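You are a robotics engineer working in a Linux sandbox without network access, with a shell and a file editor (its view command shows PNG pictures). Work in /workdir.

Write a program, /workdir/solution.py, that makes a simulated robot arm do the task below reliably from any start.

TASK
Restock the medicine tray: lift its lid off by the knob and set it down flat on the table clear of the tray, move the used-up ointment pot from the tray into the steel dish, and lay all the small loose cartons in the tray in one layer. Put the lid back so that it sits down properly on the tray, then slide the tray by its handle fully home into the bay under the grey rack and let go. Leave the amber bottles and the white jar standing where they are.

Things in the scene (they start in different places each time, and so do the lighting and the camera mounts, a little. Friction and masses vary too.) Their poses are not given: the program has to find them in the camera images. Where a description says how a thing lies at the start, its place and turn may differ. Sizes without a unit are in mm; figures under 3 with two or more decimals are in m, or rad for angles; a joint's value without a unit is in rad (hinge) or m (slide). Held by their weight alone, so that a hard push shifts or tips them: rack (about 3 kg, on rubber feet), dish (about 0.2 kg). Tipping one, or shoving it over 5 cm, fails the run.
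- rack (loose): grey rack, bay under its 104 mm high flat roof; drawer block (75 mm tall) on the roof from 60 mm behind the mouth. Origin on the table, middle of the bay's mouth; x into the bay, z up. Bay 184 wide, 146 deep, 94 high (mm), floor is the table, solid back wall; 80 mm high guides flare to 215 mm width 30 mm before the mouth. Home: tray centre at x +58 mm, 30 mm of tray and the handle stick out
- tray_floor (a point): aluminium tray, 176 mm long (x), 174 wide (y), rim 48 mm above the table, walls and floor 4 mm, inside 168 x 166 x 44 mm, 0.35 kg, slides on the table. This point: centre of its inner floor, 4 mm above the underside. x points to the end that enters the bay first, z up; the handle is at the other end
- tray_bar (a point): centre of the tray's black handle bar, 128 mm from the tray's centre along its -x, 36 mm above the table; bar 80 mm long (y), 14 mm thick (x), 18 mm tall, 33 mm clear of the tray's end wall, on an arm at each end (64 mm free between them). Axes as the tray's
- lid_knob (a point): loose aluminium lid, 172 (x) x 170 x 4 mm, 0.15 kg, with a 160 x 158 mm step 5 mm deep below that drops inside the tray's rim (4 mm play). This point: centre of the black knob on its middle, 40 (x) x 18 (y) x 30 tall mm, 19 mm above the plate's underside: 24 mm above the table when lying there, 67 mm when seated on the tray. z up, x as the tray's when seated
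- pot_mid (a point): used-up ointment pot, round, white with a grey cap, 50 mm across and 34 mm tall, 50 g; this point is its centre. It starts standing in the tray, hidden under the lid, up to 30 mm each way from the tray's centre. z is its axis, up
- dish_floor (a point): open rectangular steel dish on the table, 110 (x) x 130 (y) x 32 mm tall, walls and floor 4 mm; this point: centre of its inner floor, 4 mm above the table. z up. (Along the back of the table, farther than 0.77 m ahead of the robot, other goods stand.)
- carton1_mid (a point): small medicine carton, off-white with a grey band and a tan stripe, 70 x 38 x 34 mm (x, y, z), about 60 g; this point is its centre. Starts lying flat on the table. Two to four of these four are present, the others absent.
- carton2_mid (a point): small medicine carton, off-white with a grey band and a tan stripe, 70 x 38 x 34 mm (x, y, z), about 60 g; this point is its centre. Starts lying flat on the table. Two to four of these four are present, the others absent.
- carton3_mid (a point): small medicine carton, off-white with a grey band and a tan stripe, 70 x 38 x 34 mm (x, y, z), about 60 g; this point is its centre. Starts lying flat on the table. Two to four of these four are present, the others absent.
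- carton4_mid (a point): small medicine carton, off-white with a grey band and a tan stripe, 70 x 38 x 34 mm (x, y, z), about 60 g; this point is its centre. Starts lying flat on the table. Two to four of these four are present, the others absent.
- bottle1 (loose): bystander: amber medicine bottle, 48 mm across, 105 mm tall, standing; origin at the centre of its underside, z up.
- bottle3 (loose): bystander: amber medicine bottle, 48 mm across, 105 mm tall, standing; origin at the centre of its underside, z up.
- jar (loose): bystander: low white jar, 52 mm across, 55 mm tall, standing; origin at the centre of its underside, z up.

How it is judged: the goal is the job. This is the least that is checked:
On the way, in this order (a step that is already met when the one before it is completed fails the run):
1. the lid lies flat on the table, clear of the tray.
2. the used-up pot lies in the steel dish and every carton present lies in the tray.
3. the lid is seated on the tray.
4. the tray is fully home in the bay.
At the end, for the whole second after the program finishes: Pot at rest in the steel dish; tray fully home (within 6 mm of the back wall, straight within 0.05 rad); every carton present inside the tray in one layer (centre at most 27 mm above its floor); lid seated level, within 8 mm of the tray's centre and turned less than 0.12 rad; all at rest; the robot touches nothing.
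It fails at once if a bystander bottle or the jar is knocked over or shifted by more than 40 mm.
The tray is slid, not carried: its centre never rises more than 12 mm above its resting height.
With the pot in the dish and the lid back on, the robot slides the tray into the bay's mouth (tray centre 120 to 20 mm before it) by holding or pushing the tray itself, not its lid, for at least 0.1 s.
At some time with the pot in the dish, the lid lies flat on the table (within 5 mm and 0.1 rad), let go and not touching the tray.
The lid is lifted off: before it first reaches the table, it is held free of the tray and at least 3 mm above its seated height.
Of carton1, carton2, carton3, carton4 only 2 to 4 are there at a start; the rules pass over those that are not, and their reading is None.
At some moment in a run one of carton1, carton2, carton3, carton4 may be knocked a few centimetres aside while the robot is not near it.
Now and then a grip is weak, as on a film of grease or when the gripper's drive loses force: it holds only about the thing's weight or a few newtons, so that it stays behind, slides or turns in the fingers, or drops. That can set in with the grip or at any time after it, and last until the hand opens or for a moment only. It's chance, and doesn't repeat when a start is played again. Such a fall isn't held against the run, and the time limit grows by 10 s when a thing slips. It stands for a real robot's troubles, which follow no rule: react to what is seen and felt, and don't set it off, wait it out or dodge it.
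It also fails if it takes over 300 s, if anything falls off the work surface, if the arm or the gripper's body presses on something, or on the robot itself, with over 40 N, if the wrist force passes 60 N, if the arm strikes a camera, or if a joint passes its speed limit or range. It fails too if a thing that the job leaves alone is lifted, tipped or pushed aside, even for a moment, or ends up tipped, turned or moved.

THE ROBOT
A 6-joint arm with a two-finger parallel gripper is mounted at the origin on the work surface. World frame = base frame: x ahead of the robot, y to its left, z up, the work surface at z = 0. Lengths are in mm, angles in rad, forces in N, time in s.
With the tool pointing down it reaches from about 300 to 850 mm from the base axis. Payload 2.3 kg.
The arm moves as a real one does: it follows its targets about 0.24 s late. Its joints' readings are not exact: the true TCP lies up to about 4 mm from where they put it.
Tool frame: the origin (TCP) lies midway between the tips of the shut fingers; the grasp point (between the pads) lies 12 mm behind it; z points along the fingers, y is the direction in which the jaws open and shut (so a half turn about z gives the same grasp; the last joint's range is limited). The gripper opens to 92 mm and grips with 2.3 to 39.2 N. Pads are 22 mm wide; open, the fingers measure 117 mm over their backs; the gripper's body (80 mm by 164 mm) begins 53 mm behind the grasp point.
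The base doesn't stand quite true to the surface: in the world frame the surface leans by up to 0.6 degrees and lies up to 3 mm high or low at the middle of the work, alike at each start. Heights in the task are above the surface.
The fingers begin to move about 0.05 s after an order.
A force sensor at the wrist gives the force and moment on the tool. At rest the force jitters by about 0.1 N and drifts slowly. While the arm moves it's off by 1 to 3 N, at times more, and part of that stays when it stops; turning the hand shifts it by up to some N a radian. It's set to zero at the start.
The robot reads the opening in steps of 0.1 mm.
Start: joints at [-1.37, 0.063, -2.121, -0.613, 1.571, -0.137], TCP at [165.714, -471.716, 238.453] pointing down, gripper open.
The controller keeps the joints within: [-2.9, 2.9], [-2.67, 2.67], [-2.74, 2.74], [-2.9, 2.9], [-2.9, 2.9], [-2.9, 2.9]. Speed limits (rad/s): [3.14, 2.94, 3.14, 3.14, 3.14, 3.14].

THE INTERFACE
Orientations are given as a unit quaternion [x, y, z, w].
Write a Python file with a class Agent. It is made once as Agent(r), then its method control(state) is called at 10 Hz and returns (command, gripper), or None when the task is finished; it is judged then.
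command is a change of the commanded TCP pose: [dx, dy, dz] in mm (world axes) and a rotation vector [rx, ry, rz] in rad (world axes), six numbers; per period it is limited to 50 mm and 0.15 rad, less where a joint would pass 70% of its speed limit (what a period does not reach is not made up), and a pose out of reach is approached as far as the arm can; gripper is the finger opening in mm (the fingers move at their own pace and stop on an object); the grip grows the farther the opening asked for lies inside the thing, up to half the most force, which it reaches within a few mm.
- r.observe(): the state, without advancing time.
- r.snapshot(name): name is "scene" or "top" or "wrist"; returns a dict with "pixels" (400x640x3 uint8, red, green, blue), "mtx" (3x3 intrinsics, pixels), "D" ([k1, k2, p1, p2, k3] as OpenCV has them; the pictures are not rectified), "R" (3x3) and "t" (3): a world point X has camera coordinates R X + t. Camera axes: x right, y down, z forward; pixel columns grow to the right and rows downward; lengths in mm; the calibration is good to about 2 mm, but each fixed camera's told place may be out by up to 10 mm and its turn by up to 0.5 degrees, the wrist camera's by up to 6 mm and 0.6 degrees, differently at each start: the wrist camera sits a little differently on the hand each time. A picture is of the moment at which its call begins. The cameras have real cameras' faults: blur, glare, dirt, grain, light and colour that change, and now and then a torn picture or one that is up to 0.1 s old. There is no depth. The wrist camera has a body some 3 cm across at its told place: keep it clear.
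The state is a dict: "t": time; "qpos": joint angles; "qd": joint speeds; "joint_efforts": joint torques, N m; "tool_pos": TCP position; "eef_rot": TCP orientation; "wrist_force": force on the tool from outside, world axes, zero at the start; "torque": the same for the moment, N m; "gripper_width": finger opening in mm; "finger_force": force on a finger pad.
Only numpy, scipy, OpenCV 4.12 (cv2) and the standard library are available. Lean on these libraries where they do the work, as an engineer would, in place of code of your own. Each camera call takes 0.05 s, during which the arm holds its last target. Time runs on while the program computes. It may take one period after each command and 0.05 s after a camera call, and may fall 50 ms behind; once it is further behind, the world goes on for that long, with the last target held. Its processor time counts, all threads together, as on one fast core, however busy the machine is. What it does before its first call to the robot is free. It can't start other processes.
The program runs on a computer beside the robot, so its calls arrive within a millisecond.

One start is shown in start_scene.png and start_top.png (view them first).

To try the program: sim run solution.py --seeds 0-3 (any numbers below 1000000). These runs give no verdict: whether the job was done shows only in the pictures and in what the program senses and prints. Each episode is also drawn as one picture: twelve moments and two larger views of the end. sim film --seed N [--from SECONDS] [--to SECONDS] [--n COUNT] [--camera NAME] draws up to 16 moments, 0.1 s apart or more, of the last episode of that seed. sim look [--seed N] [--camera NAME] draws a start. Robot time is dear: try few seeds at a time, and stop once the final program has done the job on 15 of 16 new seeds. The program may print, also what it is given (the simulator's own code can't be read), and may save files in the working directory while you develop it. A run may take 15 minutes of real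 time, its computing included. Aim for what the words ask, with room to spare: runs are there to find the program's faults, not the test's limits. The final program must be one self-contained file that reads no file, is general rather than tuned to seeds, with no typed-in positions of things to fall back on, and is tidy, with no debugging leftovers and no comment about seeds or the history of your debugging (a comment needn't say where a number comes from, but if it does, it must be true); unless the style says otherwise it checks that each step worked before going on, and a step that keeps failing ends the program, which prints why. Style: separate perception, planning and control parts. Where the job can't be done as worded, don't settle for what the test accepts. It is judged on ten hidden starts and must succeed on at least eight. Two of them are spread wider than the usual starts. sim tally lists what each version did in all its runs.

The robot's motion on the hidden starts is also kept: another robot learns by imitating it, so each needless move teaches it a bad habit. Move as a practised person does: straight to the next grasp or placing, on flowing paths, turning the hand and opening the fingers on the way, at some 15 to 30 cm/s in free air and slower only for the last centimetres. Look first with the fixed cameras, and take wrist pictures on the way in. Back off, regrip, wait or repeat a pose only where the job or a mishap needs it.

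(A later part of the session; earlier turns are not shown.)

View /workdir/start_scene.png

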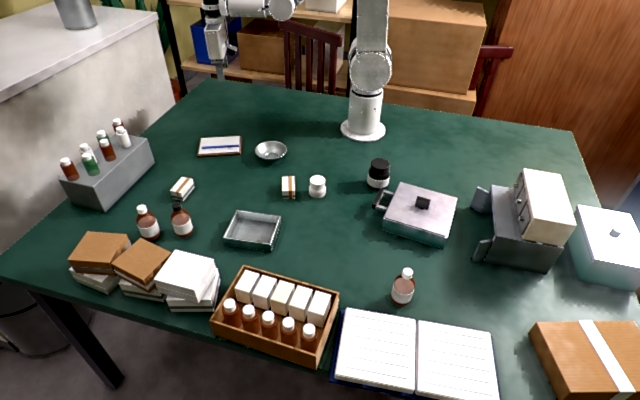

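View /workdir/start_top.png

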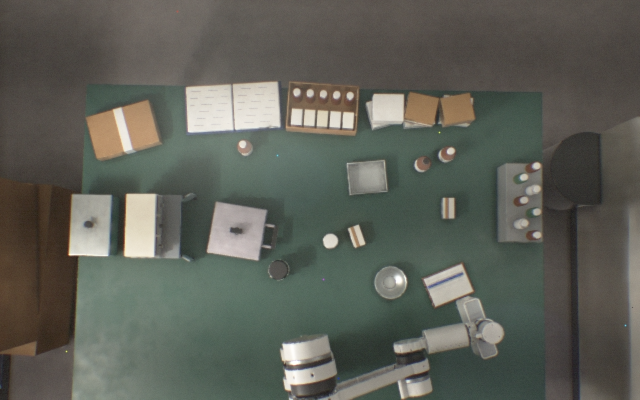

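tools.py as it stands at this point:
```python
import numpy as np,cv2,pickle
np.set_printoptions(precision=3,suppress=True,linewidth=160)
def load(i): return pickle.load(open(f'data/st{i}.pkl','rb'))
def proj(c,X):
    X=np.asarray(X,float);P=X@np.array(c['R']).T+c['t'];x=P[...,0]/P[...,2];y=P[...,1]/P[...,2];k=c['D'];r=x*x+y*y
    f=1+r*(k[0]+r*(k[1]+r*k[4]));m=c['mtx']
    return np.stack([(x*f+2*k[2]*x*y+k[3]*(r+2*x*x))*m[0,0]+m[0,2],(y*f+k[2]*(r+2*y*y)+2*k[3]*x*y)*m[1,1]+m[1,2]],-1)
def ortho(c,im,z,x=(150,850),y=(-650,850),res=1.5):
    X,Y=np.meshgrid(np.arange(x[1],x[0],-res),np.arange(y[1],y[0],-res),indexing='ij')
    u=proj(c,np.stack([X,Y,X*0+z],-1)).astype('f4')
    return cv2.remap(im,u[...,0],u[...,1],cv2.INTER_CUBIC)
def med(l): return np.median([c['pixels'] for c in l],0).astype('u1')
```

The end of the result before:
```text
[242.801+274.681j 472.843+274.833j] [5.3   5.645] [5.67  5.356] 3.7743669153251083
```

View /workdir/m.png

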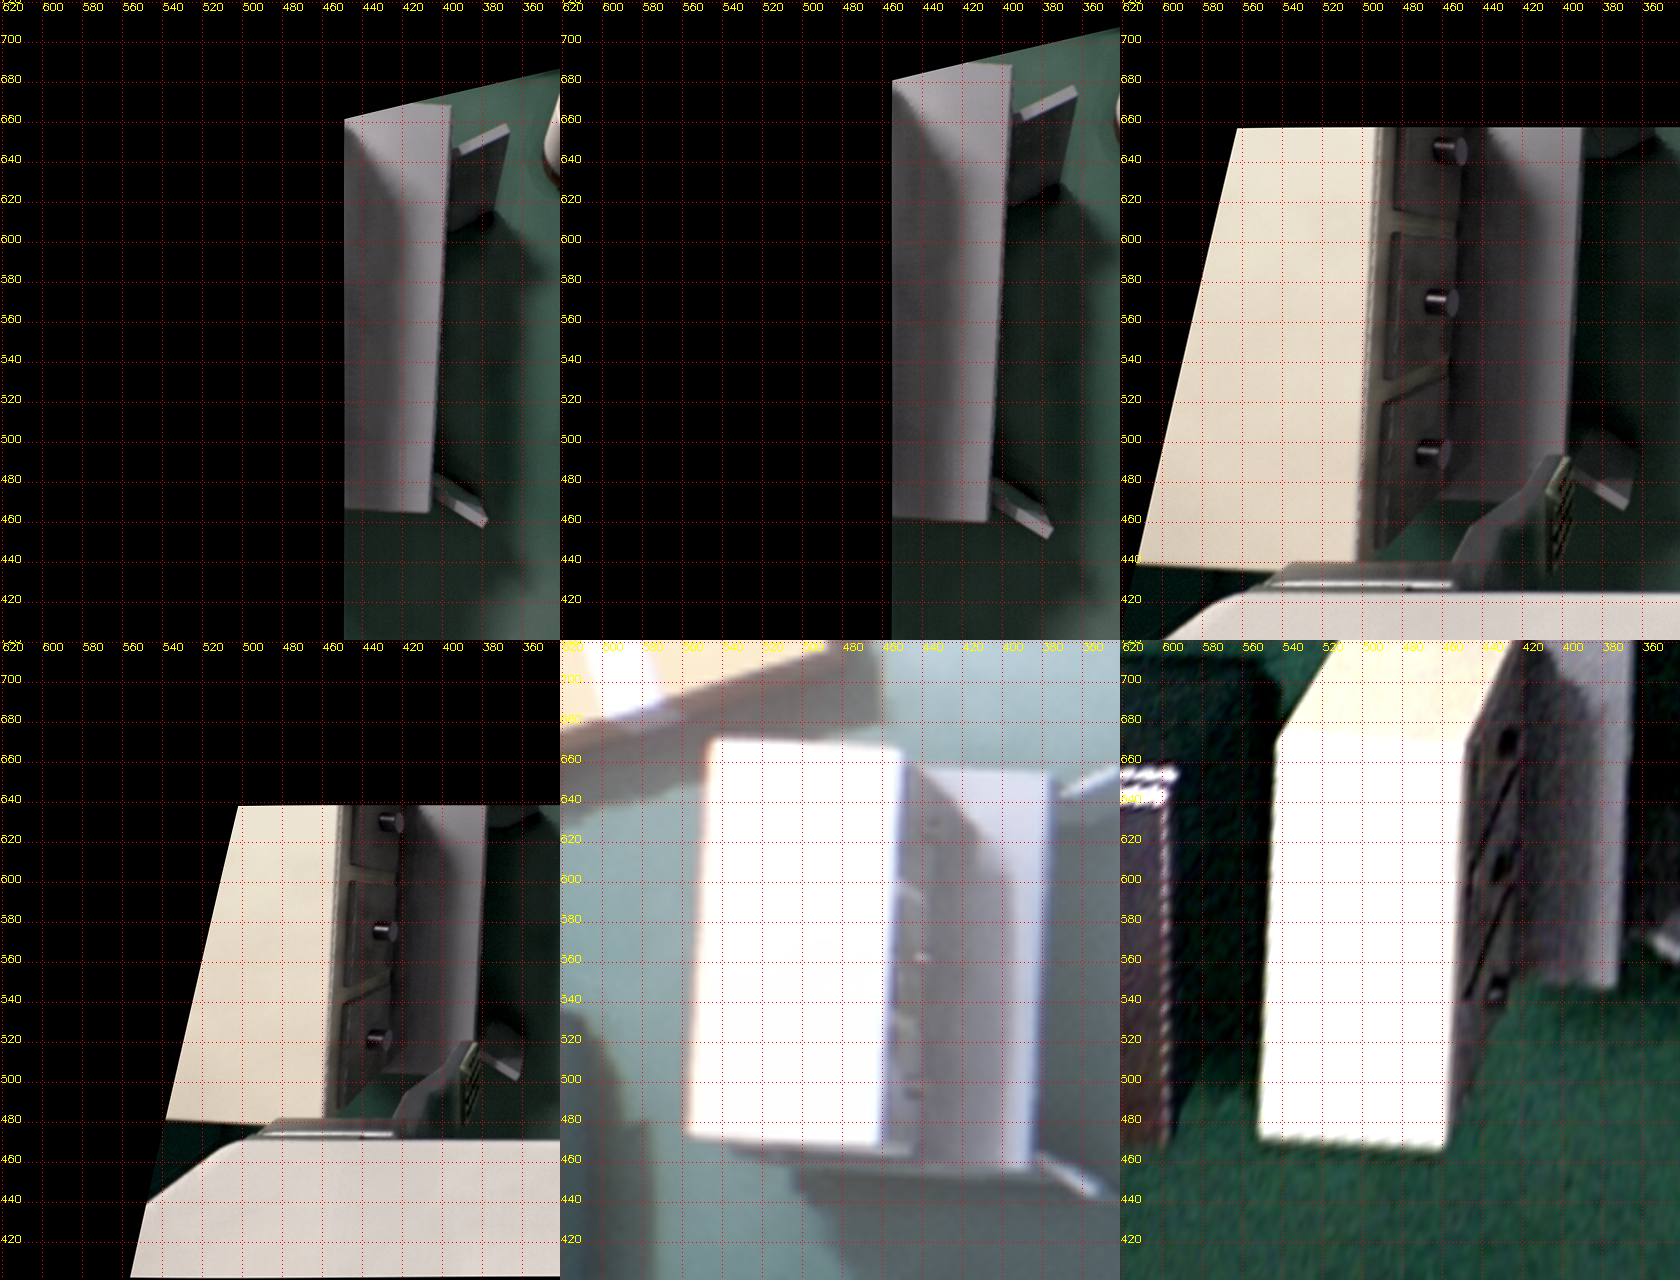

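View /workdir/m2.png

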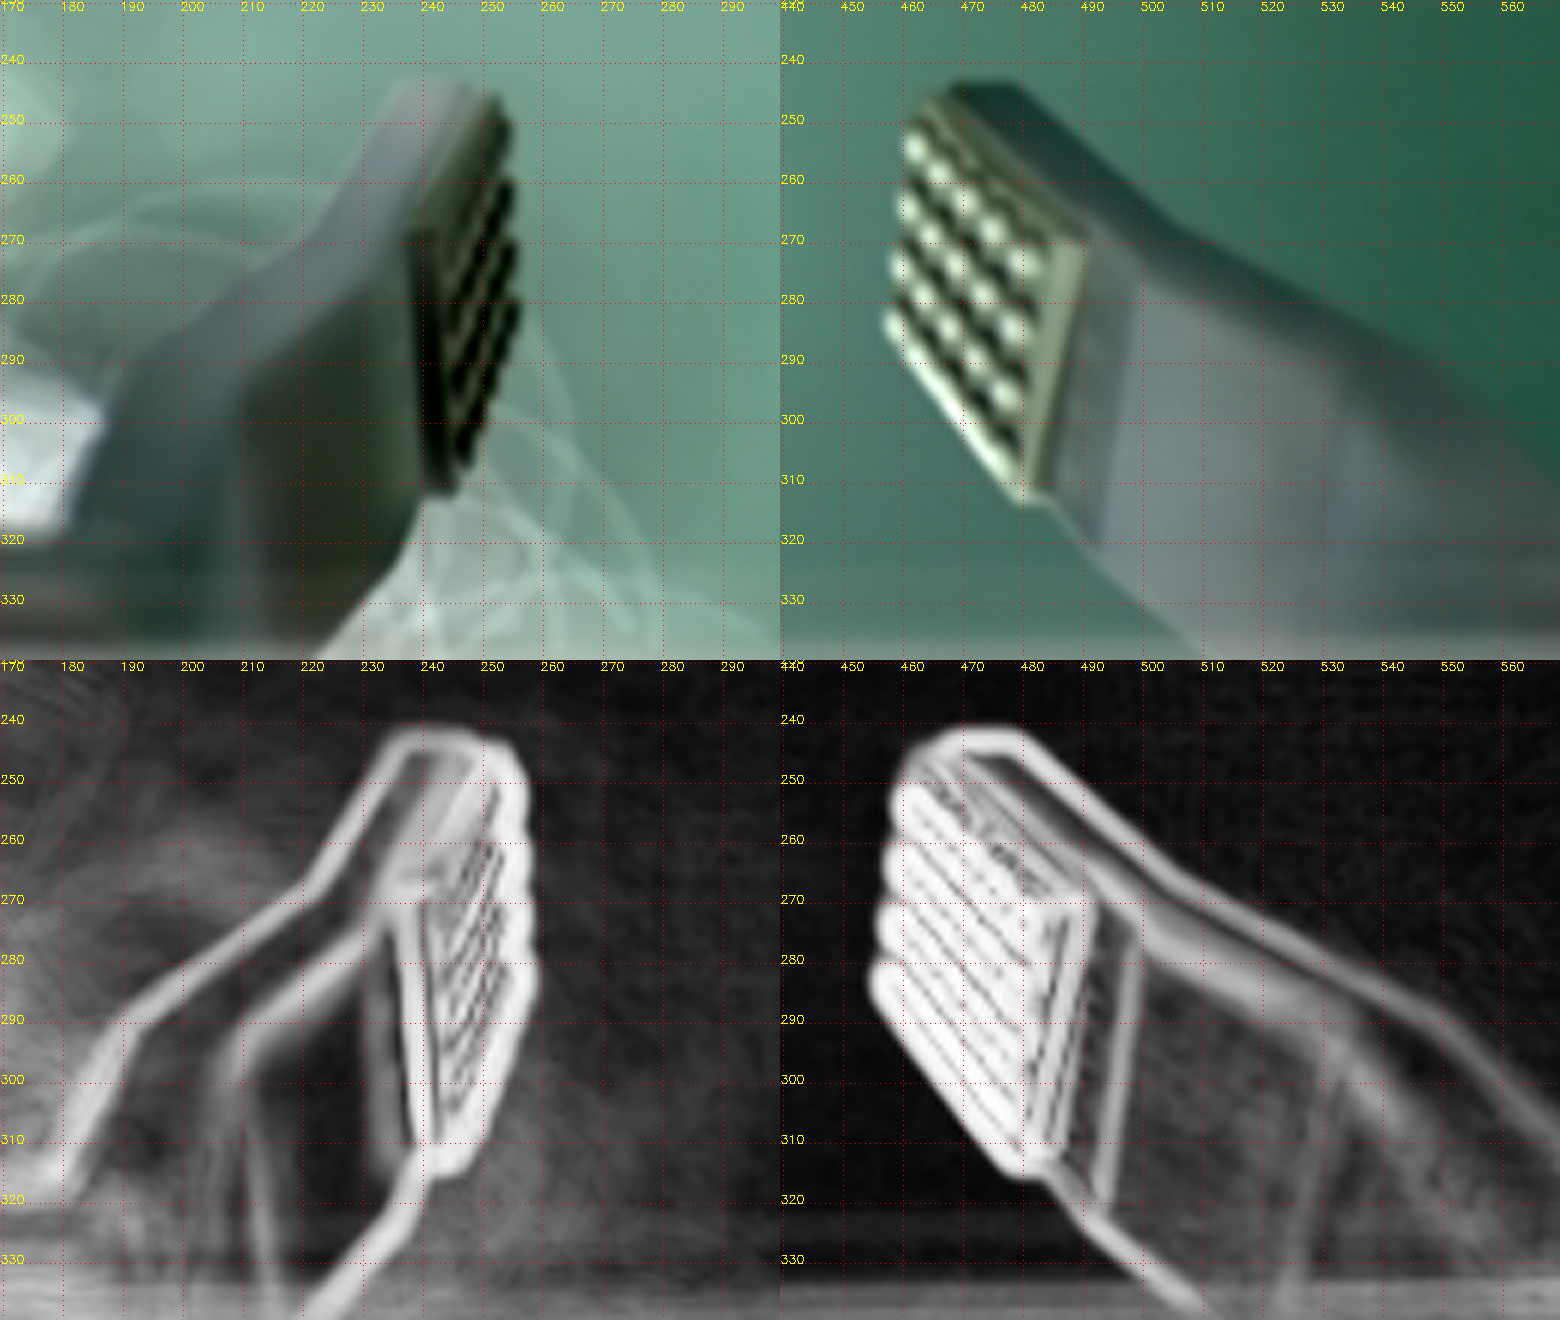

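```bash
cd /workdir; python3 - <<'E'
from tools import *
from scipy.spatial.transform import Rotation as Ro
d=load(0);c=d['wrist'][0];st=d['st'];R=Ro.from_quat(st['eef_rot']).as_matrix()
o=R.T@(-c['R'].T@c['t']-st['tool_pos']);Rc=c['R']@R
for L in ([(181,313,-50),(190,290.5,-38),(220.5,269.3,-20),(236,243.2,-1),(248,243.2,-1)],[(254.3,249,-2),(256.3,285,-2),(246,312,-20)],[(237.2,270,-20),(239.7,313,-20),(235,324,-27),(227,333,-32)],
 [(568,307,-47),(550,289.5,-38),(505.5,267.3,-20),(479,243.2,-1),(467,243.2,-1)],[(457,286,-2),(478,312.5,-20)],[(490.7,271,-20),(484,313,-20),(493,324,-27),(503,333,-32)]):
    L=np.array(L,float);n=cv2.undistortPoints(L[:,None,:2].copy(),c['mtx'],c['D'])[:,0];r=np.c_[n,np.ones(len(n))]@Rc
    print([tuple(float(round(v,1)) for v in p) for p in o+r*((L[:,2]-o[2])/r[:,2])[:,None]])
E
mkdir -p src; cat > src/a_head.py <<'E'
"""Restock the medicine tray.

Perception fits edge models of the known things to the camera pictures, planning
chooses grasps, places and paths, control turns them into blended motion, and the
Agent at the end runs the job and checks each step.

Units are mm, rad, N and s. A pose is an array [x, y, z, yaw]. For a thing, z is the
height of its underside; for the hand, which always points down, it is the TCP's.
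"""
from collections import namedtuple

import cv2
import numpy as np
from scipy import ndimage
from scipy.spatial.transform import Rotation

cv2.setNumThreads(1)

PI = np.pi
PERIOD = 0.1
OPEN = 92.0
GOODS_X = 770.0             # other goods stand beyond this line
REACH = (300.0, 830.0)


def wrap(angle, period=2 * PI):
    return (angle + period / 2) % period - period / 2


def to_world(pose, points):
    """Points (..., 2 or 3) in the frame of a pose, in world coordinates."""
    out = np.array(points, float)
    c, s = np.cos(pose[3]), np.sin(pose[3])
    out[..., :2] = out[..., :2] @ np.array([[c, s], [-s, c]])
    return out + np.asarray(pose)[:out.shape[-1]]


def to_local(pose, points):
    points = np.asarray(points, float)
    return to_world([0, 0, 0, -pose[3]], points - np.asarray(pose)[:points.shape[-1]])


def compose(pose, offset):
    return np.r_[to_world(pose, offset[:3]), pose[3] + offset[3]]


def relative(pose, other):
    return np.r_[to_local(pose, other[:3]), wrap(other[3] - pose[3])]


def raised(pose, height):
    return pose + np.array([0, 0, height, 0])


def apart(a, b):
    return float(np.hypot(a[0] - b[0], a[1] - b[1]))


def box_distance(pose, half, points):
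    """Signed distance of points (..., 2) from a rectangle centred on a pose."""
    d = np.abs(to_local(pose, points)) - half
    return np.linalg.norm(np.maximum(d, 0), axis=-1) + np.minimum(d.max(-1), 0)


E
cat > src/b_perc.py <<'E'
# ======================================================================================
# Perception
# ======================================================================================

def rectangle(length, width, z, x=0.0):
    a, b = length / 2, width / 2
    return [(x - a, -b, z), (x + a, -b, z), (x + a, b, z), (x - a, b, z), (x - a, -b, z)]


def circle(radius, z):
    return [(radius * np.cos(a), radius * np.sin(a), z) for a in np.linspace(0, 2 * PI, 49)]


def mirrored(*lines):
    return list(lines) + [[(x, -y, z) for x, y, z in line] for line in lines]


class Shape:
    """The edges of a thing that show from above, as points and tangents.

    The first polyline is the main outline; `period` is the yaw symmetry (0: round).
    """

    def __init__(self, lines, period=2 * PI, step=3.0):
        points, tangents = [], []
        for line in map(np.array, lines):
            for a, b in zip(line, line[1:]):
                length = np.linalg.norm(b - a)
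                n = max(1, round(length / step))
                points += [a + (b - a) * (i + 0.5) / n for i in range(n)]
                tangents += [(b - a) / length] * n
        self.points, self.tangents = np.array(points), np.array(tangents)
        self.height = lines[0][0][2]
        self.half = np.ptp(np.array(lines[0], float), axis=0)[:2] / 2
        self.period = period


_KNOB = rectangle(40, 18, 39)
_HANDLE = [rectangle(14, 80, 45, x=-128)] + mirrored([(-90, 40, 43), (-120, 40, 43)],
                                                     [(-90, 32, 43), (-120, 32, 43)])
_MOUTH = [[(55, -100, 104), (0, -100, 104), (0, 100, 104), (55, 100, 104)]] + mirrored(
    [(-3, 93.5, 80), (-30, 107.5, 80), (-27.3, 112.8, 80), (-3, 100.3, 80)])
_DRAWERS = rectangle(94, 200, 179, x=107)

LID = Shape([rectangle(172, 170, 9), _KNOB], PI)
CLOSED_TRAY = Shape([rectangle(174, 172, 50), rectangle(40, 18, 82)] + _HANDLE)
OPEN_TRAY = Shape([rectangle(176, 174, 48), rectangle(168, 166, 48)] + _HANDLE)
TRAY_OUTLINE = Shape([rectangle(173, 173, 50)], PI / 2)
RACK = Shape(_MOUTH + [_DRAWERS])
RACK_MOUTH = Shape(_MOUTH)
DRAWER_TOP = Shape([rectangle(94, 200, 179)], PI)
DISH = Shape([rectangle(110, 130, 32), rectangle(102, 122, 32)], PI)
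DISH_OUTLINE = Shape([rectangle(110, 130, 32)], PI)
CARTON = Shape([rectangle(70, 38, 34)] + mirrored([(-33, 5.5, 34), (33, 5.5, 34)]), PI)
POT = Shape([circle(25, 34)], 0)
# Outline of the open fingers as the wrist camera sees it, in the tool frame.
FINGERS = Shape(@@F@@, step=1.0)

Match = namedtuple("Match", "score pose shape")


class View:
    """A calibrated picture."""

    def __init__(self, shot, pixels=None):
        self.K, self.D = np.array(shot["mtx"]), np.ravel(shot["D"])
        self.R, self.t = np.array(shot["R"]), np.ravel(shot["t"])
        self.pixels = np.asarray(shot["pixels"] if pixels is None else pixels, np.float32)
        self.smooth = cv2.GaussianBlur(self.pixels, (0, 0), 0.8)
        self.visible = np.zeros(self.pixels.shape[:2], np.float32)
        self.visible[3:-3, 3:-3] = 1
        slope = np.linalg.norm(np.diff(self.smooth[:, ::9], axis=0), axis=2)
        self.faint = 1.0 + 1.5 * float(np.median(slope))     # the weakest gradient that counts

    @property
    def origin(self):
        return -self.R.T @ self.t

    def project(self, points):
        p = points @ self.R.T + self.t
        depth = np.maximum(p[..., 2], 1.0)
        x, y = np.clip(p[..., 0] / depth, -1.2, 1.2), np.clip(p[..., 1] / depth, -0.9, 0.9)
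        k1, k2, p1, p2, k3 = self.D
        r = x * x + y * y
        f = 1 + r * (k1 + r * (k2 + r * k3))
        u = x * f + 2 * p1 * x * y + p2 * (r + 2 * x * x)
        v = y * f + 2 * p2 * x * y + p1 * (r + 2 * y * y)
        return np.stack([u * self.K[0, 0] + self.K[0, 2], v * self.K[1, 1] + self.K[1, 2]], -1)

    def hide(self, points):
        """Ignore the part of the picture that a convex body covers."""
        hull = cv2.convexHull(self.project(points).round().astype(np.int32))
        cv2.fillConvexPoly(self.visible, hull, 0)

    def colour(self, points):
        return sample(self.pixels, self.project(points)[None])[0]


def sample(image, uv):
    return cv2.remap(image, uv.astype(np.float32), None, cv2.INTER_LINEAR)


def search(view, shape, centre, reach, yaws, cell, count=1):
    """The best matches of a shape within `reach` (x, y) of `centre` (x, y, z).

    Correlates edge directions in the picture rectified onto the shape's main plane.
    """
    level = centre[2] + shape.height
    outlines = []
    for yaw in yaws:
        rays = to_world([*centre[:3], yaw], shape.points) - view.origin
        flat = view.origin[:2] + rays[:, :2] * (level - view.origin[2]) / rays[:, 2:]
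        outlines.append(np.round((flat - centre[:2]) / cell).astype(int))
    span = np.ceil(np.broadcast_to(reach, 2) / cell).astype(int)
    pad = np.abs(outlines).max() + 2
    size = [cv2.getOptimalDFTSize(int(2 * (s + pad) + 1)) for s in span]
    axes = [centre[i] + cell * (np.arange(size[i]) - span[i] - pad) for i in (0, 1)]
    uv = view.project(np.stack(np.meshgrid(*axes, [level], indexing="ij"), -1)[:, :, 0])
    image = sample(view.smooth, uv)
    gx = cv2.Sobel(image, -1, 0, 1, scale=1 / 8)
    gy = cv2.Sobel(image, -1, 1, 0, scale=1 / 8)
    xx, yy, xy = (np.einsum("ijk,ijk->ij", a, b) for a, b in ((gx, gx), (gy, gy), (gx, gy)))
    weight = cv2.erode(sample(view.visible, uv), None) / (xx + yy + (2 * view.faint) ** 2)
    spectrum = cv2.dft(np.dstack([(xx - yy) * weight, 2 * xy * weight]))
    scores = []
    for yaw, cells in zip(yaws, outlines):
        angle = 2 * (np.arctan2(shape.tangents[:, 1], shape.tangents[:, 0]) + yaw)
        template = np.zeros((*size, 2), np.float32)
        np.add.at(template, tuple((cells + pad).T), -np.c_[np.cos(angle), np.sin(angle)])
        product = cv2.mulSpectrums(spectrum, cv2.dft(template), 0, conjB=True)
        scores.append(cv2.idft(product, flags=cv2.DFT_SCALE)[:2 * span[0] + 1, :2 * span[1] + 1, 0])
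    scores = np.array(scores) / len(shape.points)
    best = scores.max(0)
    matches, gap = [], int(25 / cell)
    for _ in range(count):
        i, j = np.unravel_index(best.argmax(), best.shape)
        pose = [axes[0][i + pad], axes[1][j + pad], centre[2], yaws[scores[:, i, j].argmax()]]
        matches.append(Match(float(best[i, j]), np.array(pose), shape))
        best[max(i - gap, 0):i + gap + 1, max(j - gap, 0):j + gap + 1] = -1
    return matches


def nearest_edges(view, uv, along, radius):
    """For points on a predicted outline: the offset across it to the edge, and a weight."""
    across = along[:, ::-1] * [1, -1]
    steps = np.arange(-radius - 2, radius + 3)
    line = uv[:, None] + steps[:, None] * across[:, None]
    profile = sum(sample(view.smooth, line + k * along[:, None]) for k in (-1.5, 0, 1.5)) / 3
    slope = np.linalg.norm(profile[:, 2:] - profile[:, :-2], axis=2) / 2
    before, here, after = slope[:, :-2], slope[:, 1:-1], slope[:, 2:]
    peaks = np.where((here >= before) & (here > after), here, 0)
    pick = np.arange(len(uv)), (peaks * np.exp(-(steps[2:-2] / radius) ** 2)).argmax(1)
    bend = np.maximum(2 * here[pick] - before[pick] - after[pick], 1e-6)
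    offset = steps[2:-2][pick[1]] + np.clip((after[pick] - before[pick]) / (2 * bend), -0.5, 0.5)
    seen = sample(view.visible, uv[None])[0] > 0.99
    return across, offset, seen * peaks[pick] ** 2 / (peaks[pick] ** 2 + view.faint ** 2), seen


def fit_edges(view, shape, place, start, spread, radii):
    """Robust least squares of parameters so that place(parameters, points) lies on edges.

    Returns the parameters, the share of the outline in view that lies on edges, and
    the share of the outline that is in view.
    """
    x, spread = np.array(start, float), np.array(spread, float)
    for radius in radii:
        uv = view.project(place(x, shape.points))
        along = view.project(place(x, shape.points + shape.tangents)) - uv
        along /= np.linalg.norm(along, axis=1, keepdims=True) + 1e-9
        across, offset, strength, seen = nearest_edges(view, uv, along, radius)
        jacobian = np.array([((view.project(place(x + d, shape.points)) - uv) * across).sum(1)
                             for d in np.diag(spread * 0.01)]).T * 100
        step = np.zeros(len(x))
        for scale in (radius, radius / 2, radius / 3):
            weighted = jacobian.T * strength / (1 + ((offset - jacobian @ step) / scale) ** 2)
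            step = np.linalg.solve(weighted @ jacobian + 4 * np.eye(len(x)),
                                   weighted @ offset - 4 * (x - start) / spread)
        x += step * spread
    support = strength * np.exp(-((offset - jacobian @ step) / 1.5) ** 2)
    return x, float(support.sum() / max(seen.sum(), 1)), float(seen.mean())


def refine(view, shape, pose, height_spread=0.01, radii=(3, 2, 2)):
    pose, support, seen = fit_edges(view, shape, to_world, pose, [10, 10, height_spread, 0.2], radii)
    return Match(support * min(1.0, seen / 0.55), pose, shape)


def yaw_range(shape, around=0.0, spread=PI, cell=4.0):
    """Yaws to try, close enough for the shape's ends to move by about a cell."""
    if not shape.period:
        return np.zeros(1)
    spread = min(spread, shape.period / 2)
    n = int(np.ceil(spread * shape.half.max() / (1.8 * cell)))
    return around + np.linspace(-spread, spread, 2 * n + 1)


def locate(view, shape, guess, reach, turn):
    """A thing's pose in a wrist picture, within `reach` and `turn` of a guess."""
    rough = search(view, shape, guess[:3], reach, yaw_range(shape, guess[3], turn, 2.0), 2.0)[0]
    return refine(view, shape, rough.pose, 10.0, (6, 4, 3, 2, 2))


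class WristMount:
    """Corrects the wrist camera's told pose from where the fingers show in its pictures."""

    def __init__(self):
        self.fits = []
        self.error = np.zeros(6)        # shift and rotation vector, in camera axes

    def learn(self, shot, state):
        """Use one picture taken with the fingers wide open."""
        view = View(shot)
        tool = Rotation.from_quat(state["eef_rot"]).as_matrix()
        if not self.fits:
            self.told = view.R @ tool, view.R @ state["tool_pos"] + view.t
        view.R, view.t = np.eye(3), np.zeros(3)

        def place(error, points):
            turn = cv2.Rodrigues(error[3:])[0]
            return (points @ self.told[0].T + self.told[1]) @ turn.T + error[:3]

        uv = view.project(place(np.zeros(6), FINGERS.points))
        along = view.project(place(np.zeros(6), FINGERS.points + FINGERS.tangents)) - uv
        along /= np.linalg.norm(along, axis=1, keepdims=True)
        shifts = np.mgrid[-8:8.1:1, -8:8.1:1, -6:6.1:3].reshape(3, -1).T
        uv = view.project(place(np.zeros(6), FINGERS.points[::3]) + shifts[:, None])
        gu = sample(cv2.Sobel(view.smooth, -1, 1, 0, scale=1 / 8), uv)
        gv = sample(cv2.Sobel(view.smooth, -1, 0, 1, scale=1 / 8), uv)
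        power = (gu * gu + gv * gv).sum(2)
        crossing = ((gu * along[::3, 1:] - gv * along[::3, :1]) ** 2).sum(2)
        scores = ((2 * crossing - power) / (power + view.faint ** 2)).mean(1)
        start = np.r_[shifts[scores.argmax()], 0, 0, 0]
        error, _, _ = fit_edges(view, FINGERS, place, start, [5, 5, 5, 0.002, 0.002, 0.01], (3, 2, 2))
        self.fits.append(error)
        self.error = np.median(self.fits, axis=0)

    def view(self, shot, opening):
        """The corrected view, with the hand itself masked out."""
        view = View(shot)
        turn = cv2.Rodrigues(self.error[3:])[0]
        world = turn @ view.R, turn @ view.t + self.error[:3]
        view.R, view.t = turn @ self.told[0], turn @ self.told[1] + self.error[:3]
        for side in (-1, 1):
            view.hide(np.array([(x, side * (opening / 2 + y), z)
                                for w, ys, z in ((11, (-2, 9), 1), (14, (0, 21), -40), (16, (4, 21), -65))
                                for x in (-w, w) for y in ys]))
        view.visible[int(view.project(np.array([18.0, 0, -73]))[1]):] = 0
        view.R, view.t = world
        return view


class Survey:
    """Finds things anywhere in the working area with the two fixed cameras."""

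    CENTRE, EXTENT, CELL = np.array([430.0, 0, 0]), (370, 720), 4.0

    def __init__(self, top, scene):
        self.views = top, scene

    def candidates(self, shape, count):
        found = []
        for view in self.views:
            for match in search(view, shape, self.CENTRE, self.EXTENT, yaw_range(shape), self.CELL, count):
                if match.pose[0] < GOODS_X and all(apart(match.pose, p) > 20 for p in found):
                    found.append(match.pose)
        return found

    def confirm(self, shape, pose, turn=0.08):
        """One match in each view near a pose."""
        yaws = yaw_range(shape, pose[3], turn)
        pair = []
        for view in self.views:
            rough = search(view, shape, pose[:3], 24, yaws, 3.0)[0]
            pair.append(rough._replace(pose=refine(view, shape, rough.pose, radii=(2, 2)).pose))
        return pair

    def best(self, shape, poses):
        return max((self.confirm(shape, p) for p in poses), key=lambda pair: merged(pair).score)

    def tray(self):
        return self.best(CLOSED_TRAY, [compose(p, [0, 0, 0, k * PI / 2])
                                       for p in self.candidates(TRAY_OUTLINE, 1) for k in range(4)])

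    def rack(self):
        return self.best(RACK, [compose(p, offset) for p in self.candidates(DRAWER_TOP, 2)
                                for offset in ([-107, 0, 0, 0], [107, 0, 0, PI])])

    def dish(self):
        return self.best(DISH_OUTLINE, self.candidates(DISH_OUTLINE, 3))


def merged(pair):
    """One match from those of the two fixed cameras, trusting the clearer one more."""
    a, b = pair
    share = 1 / (1 + np.exp((a.score - b.score) * 10))
    step = b.pose - a.pose
    step[3] = wrap(step[3], a.shape.period or PI)
    return Match((a.score + b.score) / 2, a.pose + share * step, a.shape)


def stripe_contrast(view, pose):
    """How much more tan a carton's middle line is than the rest of its top."""
    x = np.linspace(-25, 25, 9)
    tan = [np.median(view.colour(to_world(pose, np.c_[x, x * 0 + y, x * 0 + 34])) @ [1, 0, -1])
           for y in (0, -12, 12)]
    return tan[0] - max(tan[1:])


E
```

```text
[(5.2, -61.6, -50.0), (6.5, -62.8, -38.0), (5.9, -56.8, -20.0), (9.5, -54.7, -1.0), (9.5, -49.3, -1.0)]
[(7.1, -46.4, -2.0), (-10.7, -46.4, -2.0), (-13.4, -47.7, -20.0)]
[(5.6, -50.2, -20.0), (-13.9, -50.3, -20.0), (-14.4, -50.7, -27.0), (-14.9, -52.7, -32.0)]
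[(5.3, 64.6, -47.0), (6.8, 64.0, -38.0), (6.7, 57.2, -20.0), (9.4, 54.3, -1.0), (9.4, 48.8, -1.0)]
[(-11.3, 46.1, -2.0), (-13.8, 48.5, -20.0)]
[(5.1, 51.4, -20.0), (-14.0, 51.0, -20.0), (-14.5, 51.6, -27.0), (-15.1, 53.2, -32.0)]
```

```bash
cd /workdir; ls src; python3 - <<'E'
from tools import *
from scipy.spatial.transform import Rotation as Ro
d=load(0);c=d['wrist'][0];st=d['st'];R=Ro.from_quat(st['eef_rot']).as_matrix()
o=R.T@(-c['R'].T@c['t']-st['tool_pos']);Rc=c['R']@R;out=[]
for L in ([(181,313,-57),(190,290.5,-46),(220.5,269.3,-25),(236,243.2,-1),(248,243.2,-1)],[(254.3,249,-2),(256.3,285,-2),(246,312,-25)],[(237.2,270,-25),(239.7,313,-25),(235,324,-32),(227,333,-38)],
 [(568,307,-54),(550,289.5,-46),(505.5,267.3,-25),(479,243.2,-1),(467,243.2,-1)],[(457,286,-2),(478,312.5,-25)],[(490.7,271,-25),(484,313,-25),(493,324,-32),(503,333,-38)]):
    L=np.array(L,float);n=cv2.undistortPoints(L[:,None,:2].copy(),c['mtx'],c['D'])[:,0];r=np.c_[n,np.ones(len(n))]@Rc
    out.append(str([tuple(float(round(v,1)) for v in p) for p in o+r*((L[:,2]-o[2])/r[:,2])[:,None]]).replace('.0)',')'))
s=open('src/b_perc.py').read().replace('@@F@@','[\n    '+',\n    '.join(out)+']');open('src/b_perc.py','w').write(s);print('\n'.join(out))
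E
cat > dev.py <<'E'
from tools import *
import glob,time
for f in sorted(glob.glob('src/*.py')): exec(compile(open(f).read(),f,'exec'))
def draw(im,view,shape,pose,col=(255,0,0),k=1):
    for u in view.project(to_world(pose,shape.points)): 
        u=(u+.5)*k
        if 0<=u[0]<im.shape[1] and 0<=u[1]<im.shape[0]: im[int(u[1]),int(u[0])]=col
def mosaic(I,n,f='m.png'):
    I=list(I)+[I[0]*0]*(-len(I)%n);cv2.imwrite(f,np.vstack([np.hstack(I[i:i+n]) for i in range(0,len(I),n)])[...,::-1])
E
cat > t1.py <<'E'
from dev import *
np.set_printoptions(precision=2)
for i in range(24):
    d=load(i);t=time.process_time();S=Survey(*[View(d[n][0],med(d[n])) for n in('top','scene')]);s=''
    for f in (S.tray,S.rack,S.dish):
        p=f();s+=f' | {p[0].score:.2f} {p[1].score:.2f} {merged(p).pose[[0,1,3]]} {(p[1].pose-p[0].pose)[:2].round()}'
    print(i,s,round(time.process_time()-t,2))
    C=[S.confirm(CARTON,p) for p in S.candidates(CARTON,7)];C.sort(key=lambda p:-merged(p).score)
    print('     ',' '.join(f'({p[0].score:.2f},{p[1].score:.2f};{stripe_contrast(S.views[0],p[0].pose):.0f},{stripe_contrast(S.views[1],p[1].pose):.0f})' for p in C[:7]),round(time.process_time()-t,2))
    W=WristMount();t=time.process_time()
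    for c in d['wrist']:W.learn(c,d['st'])
    print('     ',W.error*[1,1,1,57,57,57],np.ptp(W.fits,axis=0)[:3],round((time.process_time()-t)/3,3))
E
OMP_NUM_THREADS=1 python3 t1.py
```

```text
a_head.py
b_perc.py
[(9.6, -58.5, -57), (11.0, -59.5, -46), (8.4, -55.3, -25), (9.5, -54.7, -1), (9.5, -49.3, -1)]
[(7.1, -46.4, -2), (-10.7, -46.4, -2), (-10.2, -46.5, -25)]
[(8.1, -48.9, -25), (-10.7, -49.1, -25), (-11.0, -49.4, -32), (-10.7, -50.9, -38)]
[(9.7, 59.2, -54), (11.2, 58.3, -46), (9.1, 54.3, -25), (9.4, 54.3, -1), (9.4, 48.8, -1)]
[(-11.3, 46.1, -2), (-10.6, 46.0, -25)]
[(7.6, 48.8, -25), (-10.8, 48.4, -25), (-11.1, 48.8, -32), (-10.9, 49.7, -38)]
0  | 0.76 0.69 [509.85 243.3    1.54] [-24.  -1.] | 0.78 0.73 [545.91 410.97   1.45] [-23.   2.] | 0.88 0.78 [ 627.95 -136.69   -0.04] [-20.  -8.] 1.01
      (0.83,0.77;61,88) (0.83,0.75;61,88) (0.87,0.71;50,-4) (0.85,0.67;55,-77) (0.82,0.68;54,-77) (0.63,0.61;4,-11) (0.65,0.58;5,-14) 1.18
      [ 1.66  2.43  1.26 -0.   -0.02 -0.51] [0.   0.02 0.04] 0.045
1  | 0.76 0.76 [568.83 229.76   1.64] [ 22. -21.] | 0.86 0.80 [540.39 424.03   1.68] [ 19. -24.] | 0.90 0.93 [ 617.64 -135.66   -0.1 ] [ 18. -19.] 0.91
      (0.83,0.79;47,-66) (0.84,0.74;47,-66) (0.78,0.60;34,35) (0.78,0.59;35,35) (0.49,0.66;-2,-22) (0.42,0.71;-58,-1) (0.63,0.46;1,-45) 1.09
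      [-4.35  1.17  2.67  0.01  0.   -0.46] [0.04 0.03 0.13] 0.032
2  | 0.75 0.69 [536.85 203.05   1.3 ] [-10.   5.] | 0.73 0.78 [561.59 380.66   1.47] [-11.  -0.] | 0.78 0.89 [ 668.74 -226.12   -0.13] [-13.  13.] 0.85
      (0.82,0.74;39,74) (0.79,0.72;37,-54) (0.80,0.69;34,39) (0.76,0.71;37,-55) (0.59,0.66;4,-19) (0.57,0.66;4,-19) (0.57,0.64;2,-20) 1.0
      [0.98 2.93 3.87 0.01 0.02 0.11] [0.01 0.03 0.02] 0.031
3  | 0.80 0.71 [464.28 234.73   1.45] [ 7. 10.] | 0.80 0.81 [460.52 440.53   1.59] [14.  5.] | 0.85 0.88 [ 679.87 -155.75   -0.09] [ 1. 13.] 0.79
      (0.84,0.84;30,22) (0.83,0.71;34,-24) (0.59,0.81;-52,-27) (0.61,0.63;-55,5) (0.56,0.66;-5,-15) (0.56,0.66;-6,-16) (0.65,0.55;6,-32) 0.96
      [ 0.13 -0.84 -0.46  0.01 -0.01 -0.22] [0.01 0.02 0.01] 0.034
4  | 0.82 0.75 [459.47 266.68   1.34] [-4. -0.] | 0.76 0.76 [471.23 446.     1.47] [-11.   3.] | 0.86 0.77 [ 626.37 -199.43    0.04] [-2. -5.] 0.82
      (0.82,0.76;16,-42) (0.85,0.70;26,49) (0.82,0.73;16,-42) (0.80,0.72;33,76) (0.62,0.65;3,-9) (0.62,0.63;3,-13) (0.58,0.62;3,-10) 0.96
      [-0.13 -3.63  6.08  0.    0.01 -0.4 ] [0.02 0.05 0.02] 0.034
5  | 0.81 0.73 [555.68 187.78   1.33] [ 1. -6.] | 0.85 0.72 [563.36 395.86   1.51] [-1. -3.] | 0.86 0.74 [ 660.63 -243.6    -0.18] [ 1. -8.] 0.82
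      (0.82,0.75;29,5) (0.72,0.70;34,-0) (0.78,0.52;42,-55) (0.63,0.60;1,-25) (0.65,0.58;1,-23) (0.62,0.60;1,-25) (0.64,0.57;1,-24) 0.98
      [ 1.61 -5.92  3.55  0.03  0.01  0.1 ] [0.01 0.02 0.05] 0.032
6  | 0.76 0.78 [453.52 206.     1.48] [8. 9.] | 0.83 0.80 [461.1  365.71   1.55] [10.  7.] | 0.82 0.88 [ 639.54 -173.31   -0.03] [5. 8.] 0.86
      (0.79,0.77;38,63) (0.79,0.71;51,75) (0.80,0.69;48,-73) (0.77,0.71;48,-73) (0.76,0.70;-59,-75) (0.56,0.62;2,-18) (0.56,0.61;2,-18) 1.02
      [ 1.94  0.11 -2.91  0.01 -0.01 -0.17] [0.07 0.08 0.26] 0.032
7  | 0.80 0.77 [495.64 237.18   1.63] [-9.  9.] | 0.83 0.82 [524.6  431.1    1.51] [-5.  9.] | 0.87 0.84 [ 685.22 -164.65    0.19] [-16.   5.] 0.87
      (0.80,0.79;28,25) (0.84,0.74;41,32) (0.80,0.78;28,24) (0.81,0.76;36,-50) (0.84,0.71;35,29) (0.83,0.68;36,-50) (0.64,0.68;6,-16) 1.05
      [-1.86 -0.71  0.33 -0.01  0.01 -0.4 ] [0.   0.03 0.04] 0.033
8  | 0.81 0.76 [553.61 256.29   1.58] [15.  3.] | 0.75 0.80 [546.28 421.11   1.64] [21. -4.] | 0.86 0.87 [ 670.16 -166.31    0.05] [7. 5.] 0.84
      (0.83,0.70;22,-53) (0.83,0.68;26,-65) (0.85,0.64;18,-42) (0.82,0.57;28,-69) (0.49,0.66;-4,-12) (0.53,0.61;2,-4) (0.60,0.48;4,-27) 1.01
      [-1.42  0.53 -0.16  0.01  0.01  0.56] [0.52 0.06 1.31] 0.032
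9  | 0.78 0.76 [531.42 242.75   1.8 ] [-13.   1.] | 0.69 0.78 [533.19 417.84   1.64] [-13.   1.] | 0.82 0.92 [ 639.33 -138.07    0.09] [-16.   2.] 0.8
      (0.65,0.81;36,33) (0.70,0.76;50,73) (0.65,0.78;42,-1) (0.69,0.74;60,47) (0.61,0.74;-50,5) (0.53,0.68;1,-17) (0.53,0.63;2,-18) 0.95
      [ 2.41 -0.8   0.34  0.02  0.03 -0.12] [0.04 0.   0.02] 0.032
10  | 0.78 0.71 [510.23 186.28   1.62] [5. 2.] | 0.80 0.81 [516.49 370.76   1.49] [6. 2.] | 0.85 0.83 [ 641.46 -206.16    0.15] [3. 6.] 0.88
      (0.82,0.80;41,36) (0.85,0.73;40,-41) (0.81,0.76;54,70) (0.79,0.75;49,11) (0.56,0.66;-5,-21) (0.51,0.71;-66,-37) (0.55,0.65;-3,-18) 1.04
      [-4.01  1.48  5.63  0.02 -0.02 -0.48] [0.02 0.01 0.02] 0.033
11  | 0.73 0.69 [483.11 184.89   1.32] [13. -6.] | 0.37 0.76 [533.23 378.83   1.46] [13. -5.] | 0.89 0.91 [ 643.   -128.05    0.02] [ 9. -7.] 0.87
      (0.74,0.76;29,30) (0.74,0.74;47,-47) (0.74,0.74;47,-47) (0.73,0.74;43,-31) (0.68,0.76;18,-57) (0.55,0.67;6,-25) (0.44,0.74;-33,50) 1.05
      [1.92 2.63 4.79 0.01 0.03 0.21] [0.02 0.02 0.03] 0.035
12  | 0.82 0.71 [466.2  225.07   1.33] [10. -9.] | 0.87 0.76 [471.72 416.5    1.49] [ 10. -14.] | 0.90 0.89 [ 631.74 -115.49   -0.13] [ 3. -7.] 0.91
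      (0.80,0.73;54,34) (0.81,0.69;44,27) (0.80,0.65;54,43) (0.79,0.65;55,43) (0.57,0.63;-3,-20) (0.55,0.62;-4,-27) (0.61,0.53;4,-36) 1.08
      [-0.44 -1.99 -1.48  0.02 -0.02 -0.21] [0.02 0.03 0.05] 0.033
13  | 0.76 0.72 [455.88 249.33   1.32] [-13.  -5.] | 0.82 0.82 [488.47 452.58   1.51] [ -7. -10.] | 0.85 0.94 [ 679.66 -191.17   -0.01] [-20.  -5.] 0.8
      (0.78,0.78;28,45) (0.80,0.72;33,63) (0.69,0.79;-46,44) (0.56,0.66;3,-19) (0.57,0.64;2,-20) (0.37,0.66;-5,-1) (0.48,0.53;-3,-3) 0.94
      [ 3.2  -0.33 -0.61  0.03  0.02  0.04] [0.01 0.   0.01] 0.031
14  | 0.77 0.75 [534.03 189.19   1.75] [ 7. -2.] | 0.83 0.74 [518.98 367.7    1.66] [ 7. -5.] | 0.82 0.75 [ 665.56 -184.33   -0.08] [2. 3.] 0.77
      (0.82,0.68;48,25) (0.82,0.65;33,60) (0.82,0.61;39,4) (0.68,0.64;-62,26) (0.55,0.56;-3,-16) (0.62,0.44;3,-32) (0.50,0.55;3,-21) 0.93
      [ 1.41  1.63  1.82  0.03 -0.01 -0.22] [0.11 0.   0.51] 0.033
15  | 0.82 0.75 [507.36 237.35   1.4 ] [12. -6.] | 0.87 0.79 [514.23 419.15   1.46] [13. -9.] | 0.87 0.88 [ 687.59 -187.86    0.17] [ 3. -3.] 0.81
      (0.82,0.82;13,20) (0.83,0.78;36,-29) (0.62,0.74;-4,-19) (0.63,0.68;-57,-32) (0.59,0.68;-5,-22) (0.64,0.59;6,-21) (0.57,0.65;-5,-21) 0.98
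      [-5.59 -1.09 -1.69 -0.01 -0.01 -0.29] [0.02 0.03 0.02] 0.03
16  | 0.77 0.72 [496.04 180.89   1.67] [22. 21.] | 0.86 0.82 [485.77 361.03   1.53] [23. 16.] | 0.78 0.88 [ 634.07 -180.13   -0.09] [15. 26.] 0.91
      (0.79,0.70;55,-42) (0.79,0.67;48,22) (0.79,0.63;42,8) (0.60,0.76;55,37) (0.64,0.70;49,30) (0.57,0.75;47,6) (0.37,0.70;-1,-23) 1.09
      [-0.87  2.6  -0.27 -0.    0.02  0.03] [0.01 0.01 0.03] 0.033
17  | 0.83 0.78 [513.64 209.53   1.58] [ 22. -11.] | 0.85 0.83 [516.35 407.35   1.54] [ 24. -13.] | 0.87 0.87 [ 645.18 -123.08   -0.13] [ 21. -11.] 0.93
      (0.81,0.65;52,57) (0.81,0.65;52,56) (0.79,0.62;52,56) (0.81,0.48;48,8) (0.82,0.43;39,-34) (0.46,0.56;-5,5) (0.36,0.63;-6,12) 1.1
      [-1.51 -3.67 -1.04  0.03  0.02 -0.28] [1.1  0.14 2.92] 0.032
18  | 0.83 0.74 [504.29 299.54   1.5 ] [13. -2.] | 0.78 0.73 [524.91 457.03   1.47] [17. -4.] | 0.87 0.84 [ 632.91 -194.59    0.05] [ 4. -0.] 0.84
      (0.78,0.77;32,53) (0.77,0.68;51,35) (0.59,0.73;-53,-53) (0.51,0.63;-22,-25) (0.49,0.61;2,-23) (0.57,0.51;2,-46) (0.56,0.50;2,-45) 1.0
      [ 0.97  3.29 -0.91  0.01  0.02  0.04] [0.01 0.02 0.02] 0.034
19  | 0.80 0.78 [503.9  269.87   1.49] [-16.  -9.] | 0.80 0.80 [534.9  461.42   1.47] [-10.  -9.] | 0.78 0.88 [ 634.22 -145.46    0.16] [-19.  -9.] 0.83
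      (0.82,0.85;27,34) (0.80,0.85;27,35) (0.83,0.75;33,53) (0.82,0.75;33,53) (0.84,0.73;28,48) (0.80,0.73;29,48) (0.64,0.67;4,-16) 0.99
      [-2.94  0.22  2.28  0.01  0.01  0.2 ] [0.02 0.02 0.04] 0.035
20  | 0.75 0.70 [503.59 252.66   1.77] [13. 11.] | 0.76 0.82 [490.7  443.5    1.58] [16.  8.] | 0.80 0.88 [ 650.76 -211.52   -0.18] [0. 9.] 0.84
      (0.81,0.74;48,-55) (0.79,0.75;39,-37) (0.80,0.60;47,-31) (0.57,0.74;-74,-29) (0.58,0.71;-68,55) (0.61,0.63;2,-16) (0.60,0.64;3,-17) 1.01
      [ 0.15 -0.89 -0.41 -0.01  0.   -0.29] [0.02 0.02 0.09] 0.032
21  | 0.79 0.73 [529.11 202.78   1.32] [-18. -15.] | 0.80 0.77 [565.86 378.29   1.48] [-20. -15.] | 0.83 0.82 [ 658.25 -240.12   -0.07] [-20. -20.] 0.9
      (0.80,0.84;36,17) (0.79,0.82;37,18) (0.81,0.79;49,38) (0.77,0.76;49,38) (0.62,0.68;4,-13) (0.63,0.67;6,-11) (0.61,0.61;6,-13) 1.05
      [ 0.22 -2.69 -0.48  0.    0.03 -0.07] [0.02 0.01 0.01] 0.032
22  | 0.75 0.77 [464.41 192.72   1.74] [-8.  8.] | 0.84 0.75 [479.89 379.05   1.6 ] [-3.  6.] | 0.86 0.86 [ 626.66 -213.42    0.16] [-10.  12.] 0.69
      (0.82,0.77;60,63) (0.79,0.77;52,64) (0.80,0.69;52,66) (0.77,0.70;43,68) (0.60,0.64;5,-15) (0.59,0.63;5,-16) (0.49,0.63;5,-16) 0.8
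      [ 0.94  0.28  3.62  0.01  0.02 -0.17] [0.05 0.02 0.07] 0.022
23  | 0.79 0.73 [515.41 226.29   1.36] [-4. 13.] | 0.83 0.83 [547.35 402.45   1.47] [-3. 11.] | 0.88 0.92 [ 675.34 -137.11    0.09] [-6. 13.] 0.57
      (0.82,0.77;36,38) (0.83,0.75;31,-48) (0.81,0.77;35,65) (0.82,0.74;34,47) (0.61,0.64;3,-18) (0.61,0.64;3,-18) (0.55,0.64;3,-20) 0.68
      [ 1.12  1.29 -3.67 -0.02  0.01  0.39] [0.01 0.01 0.01] 0.024
```

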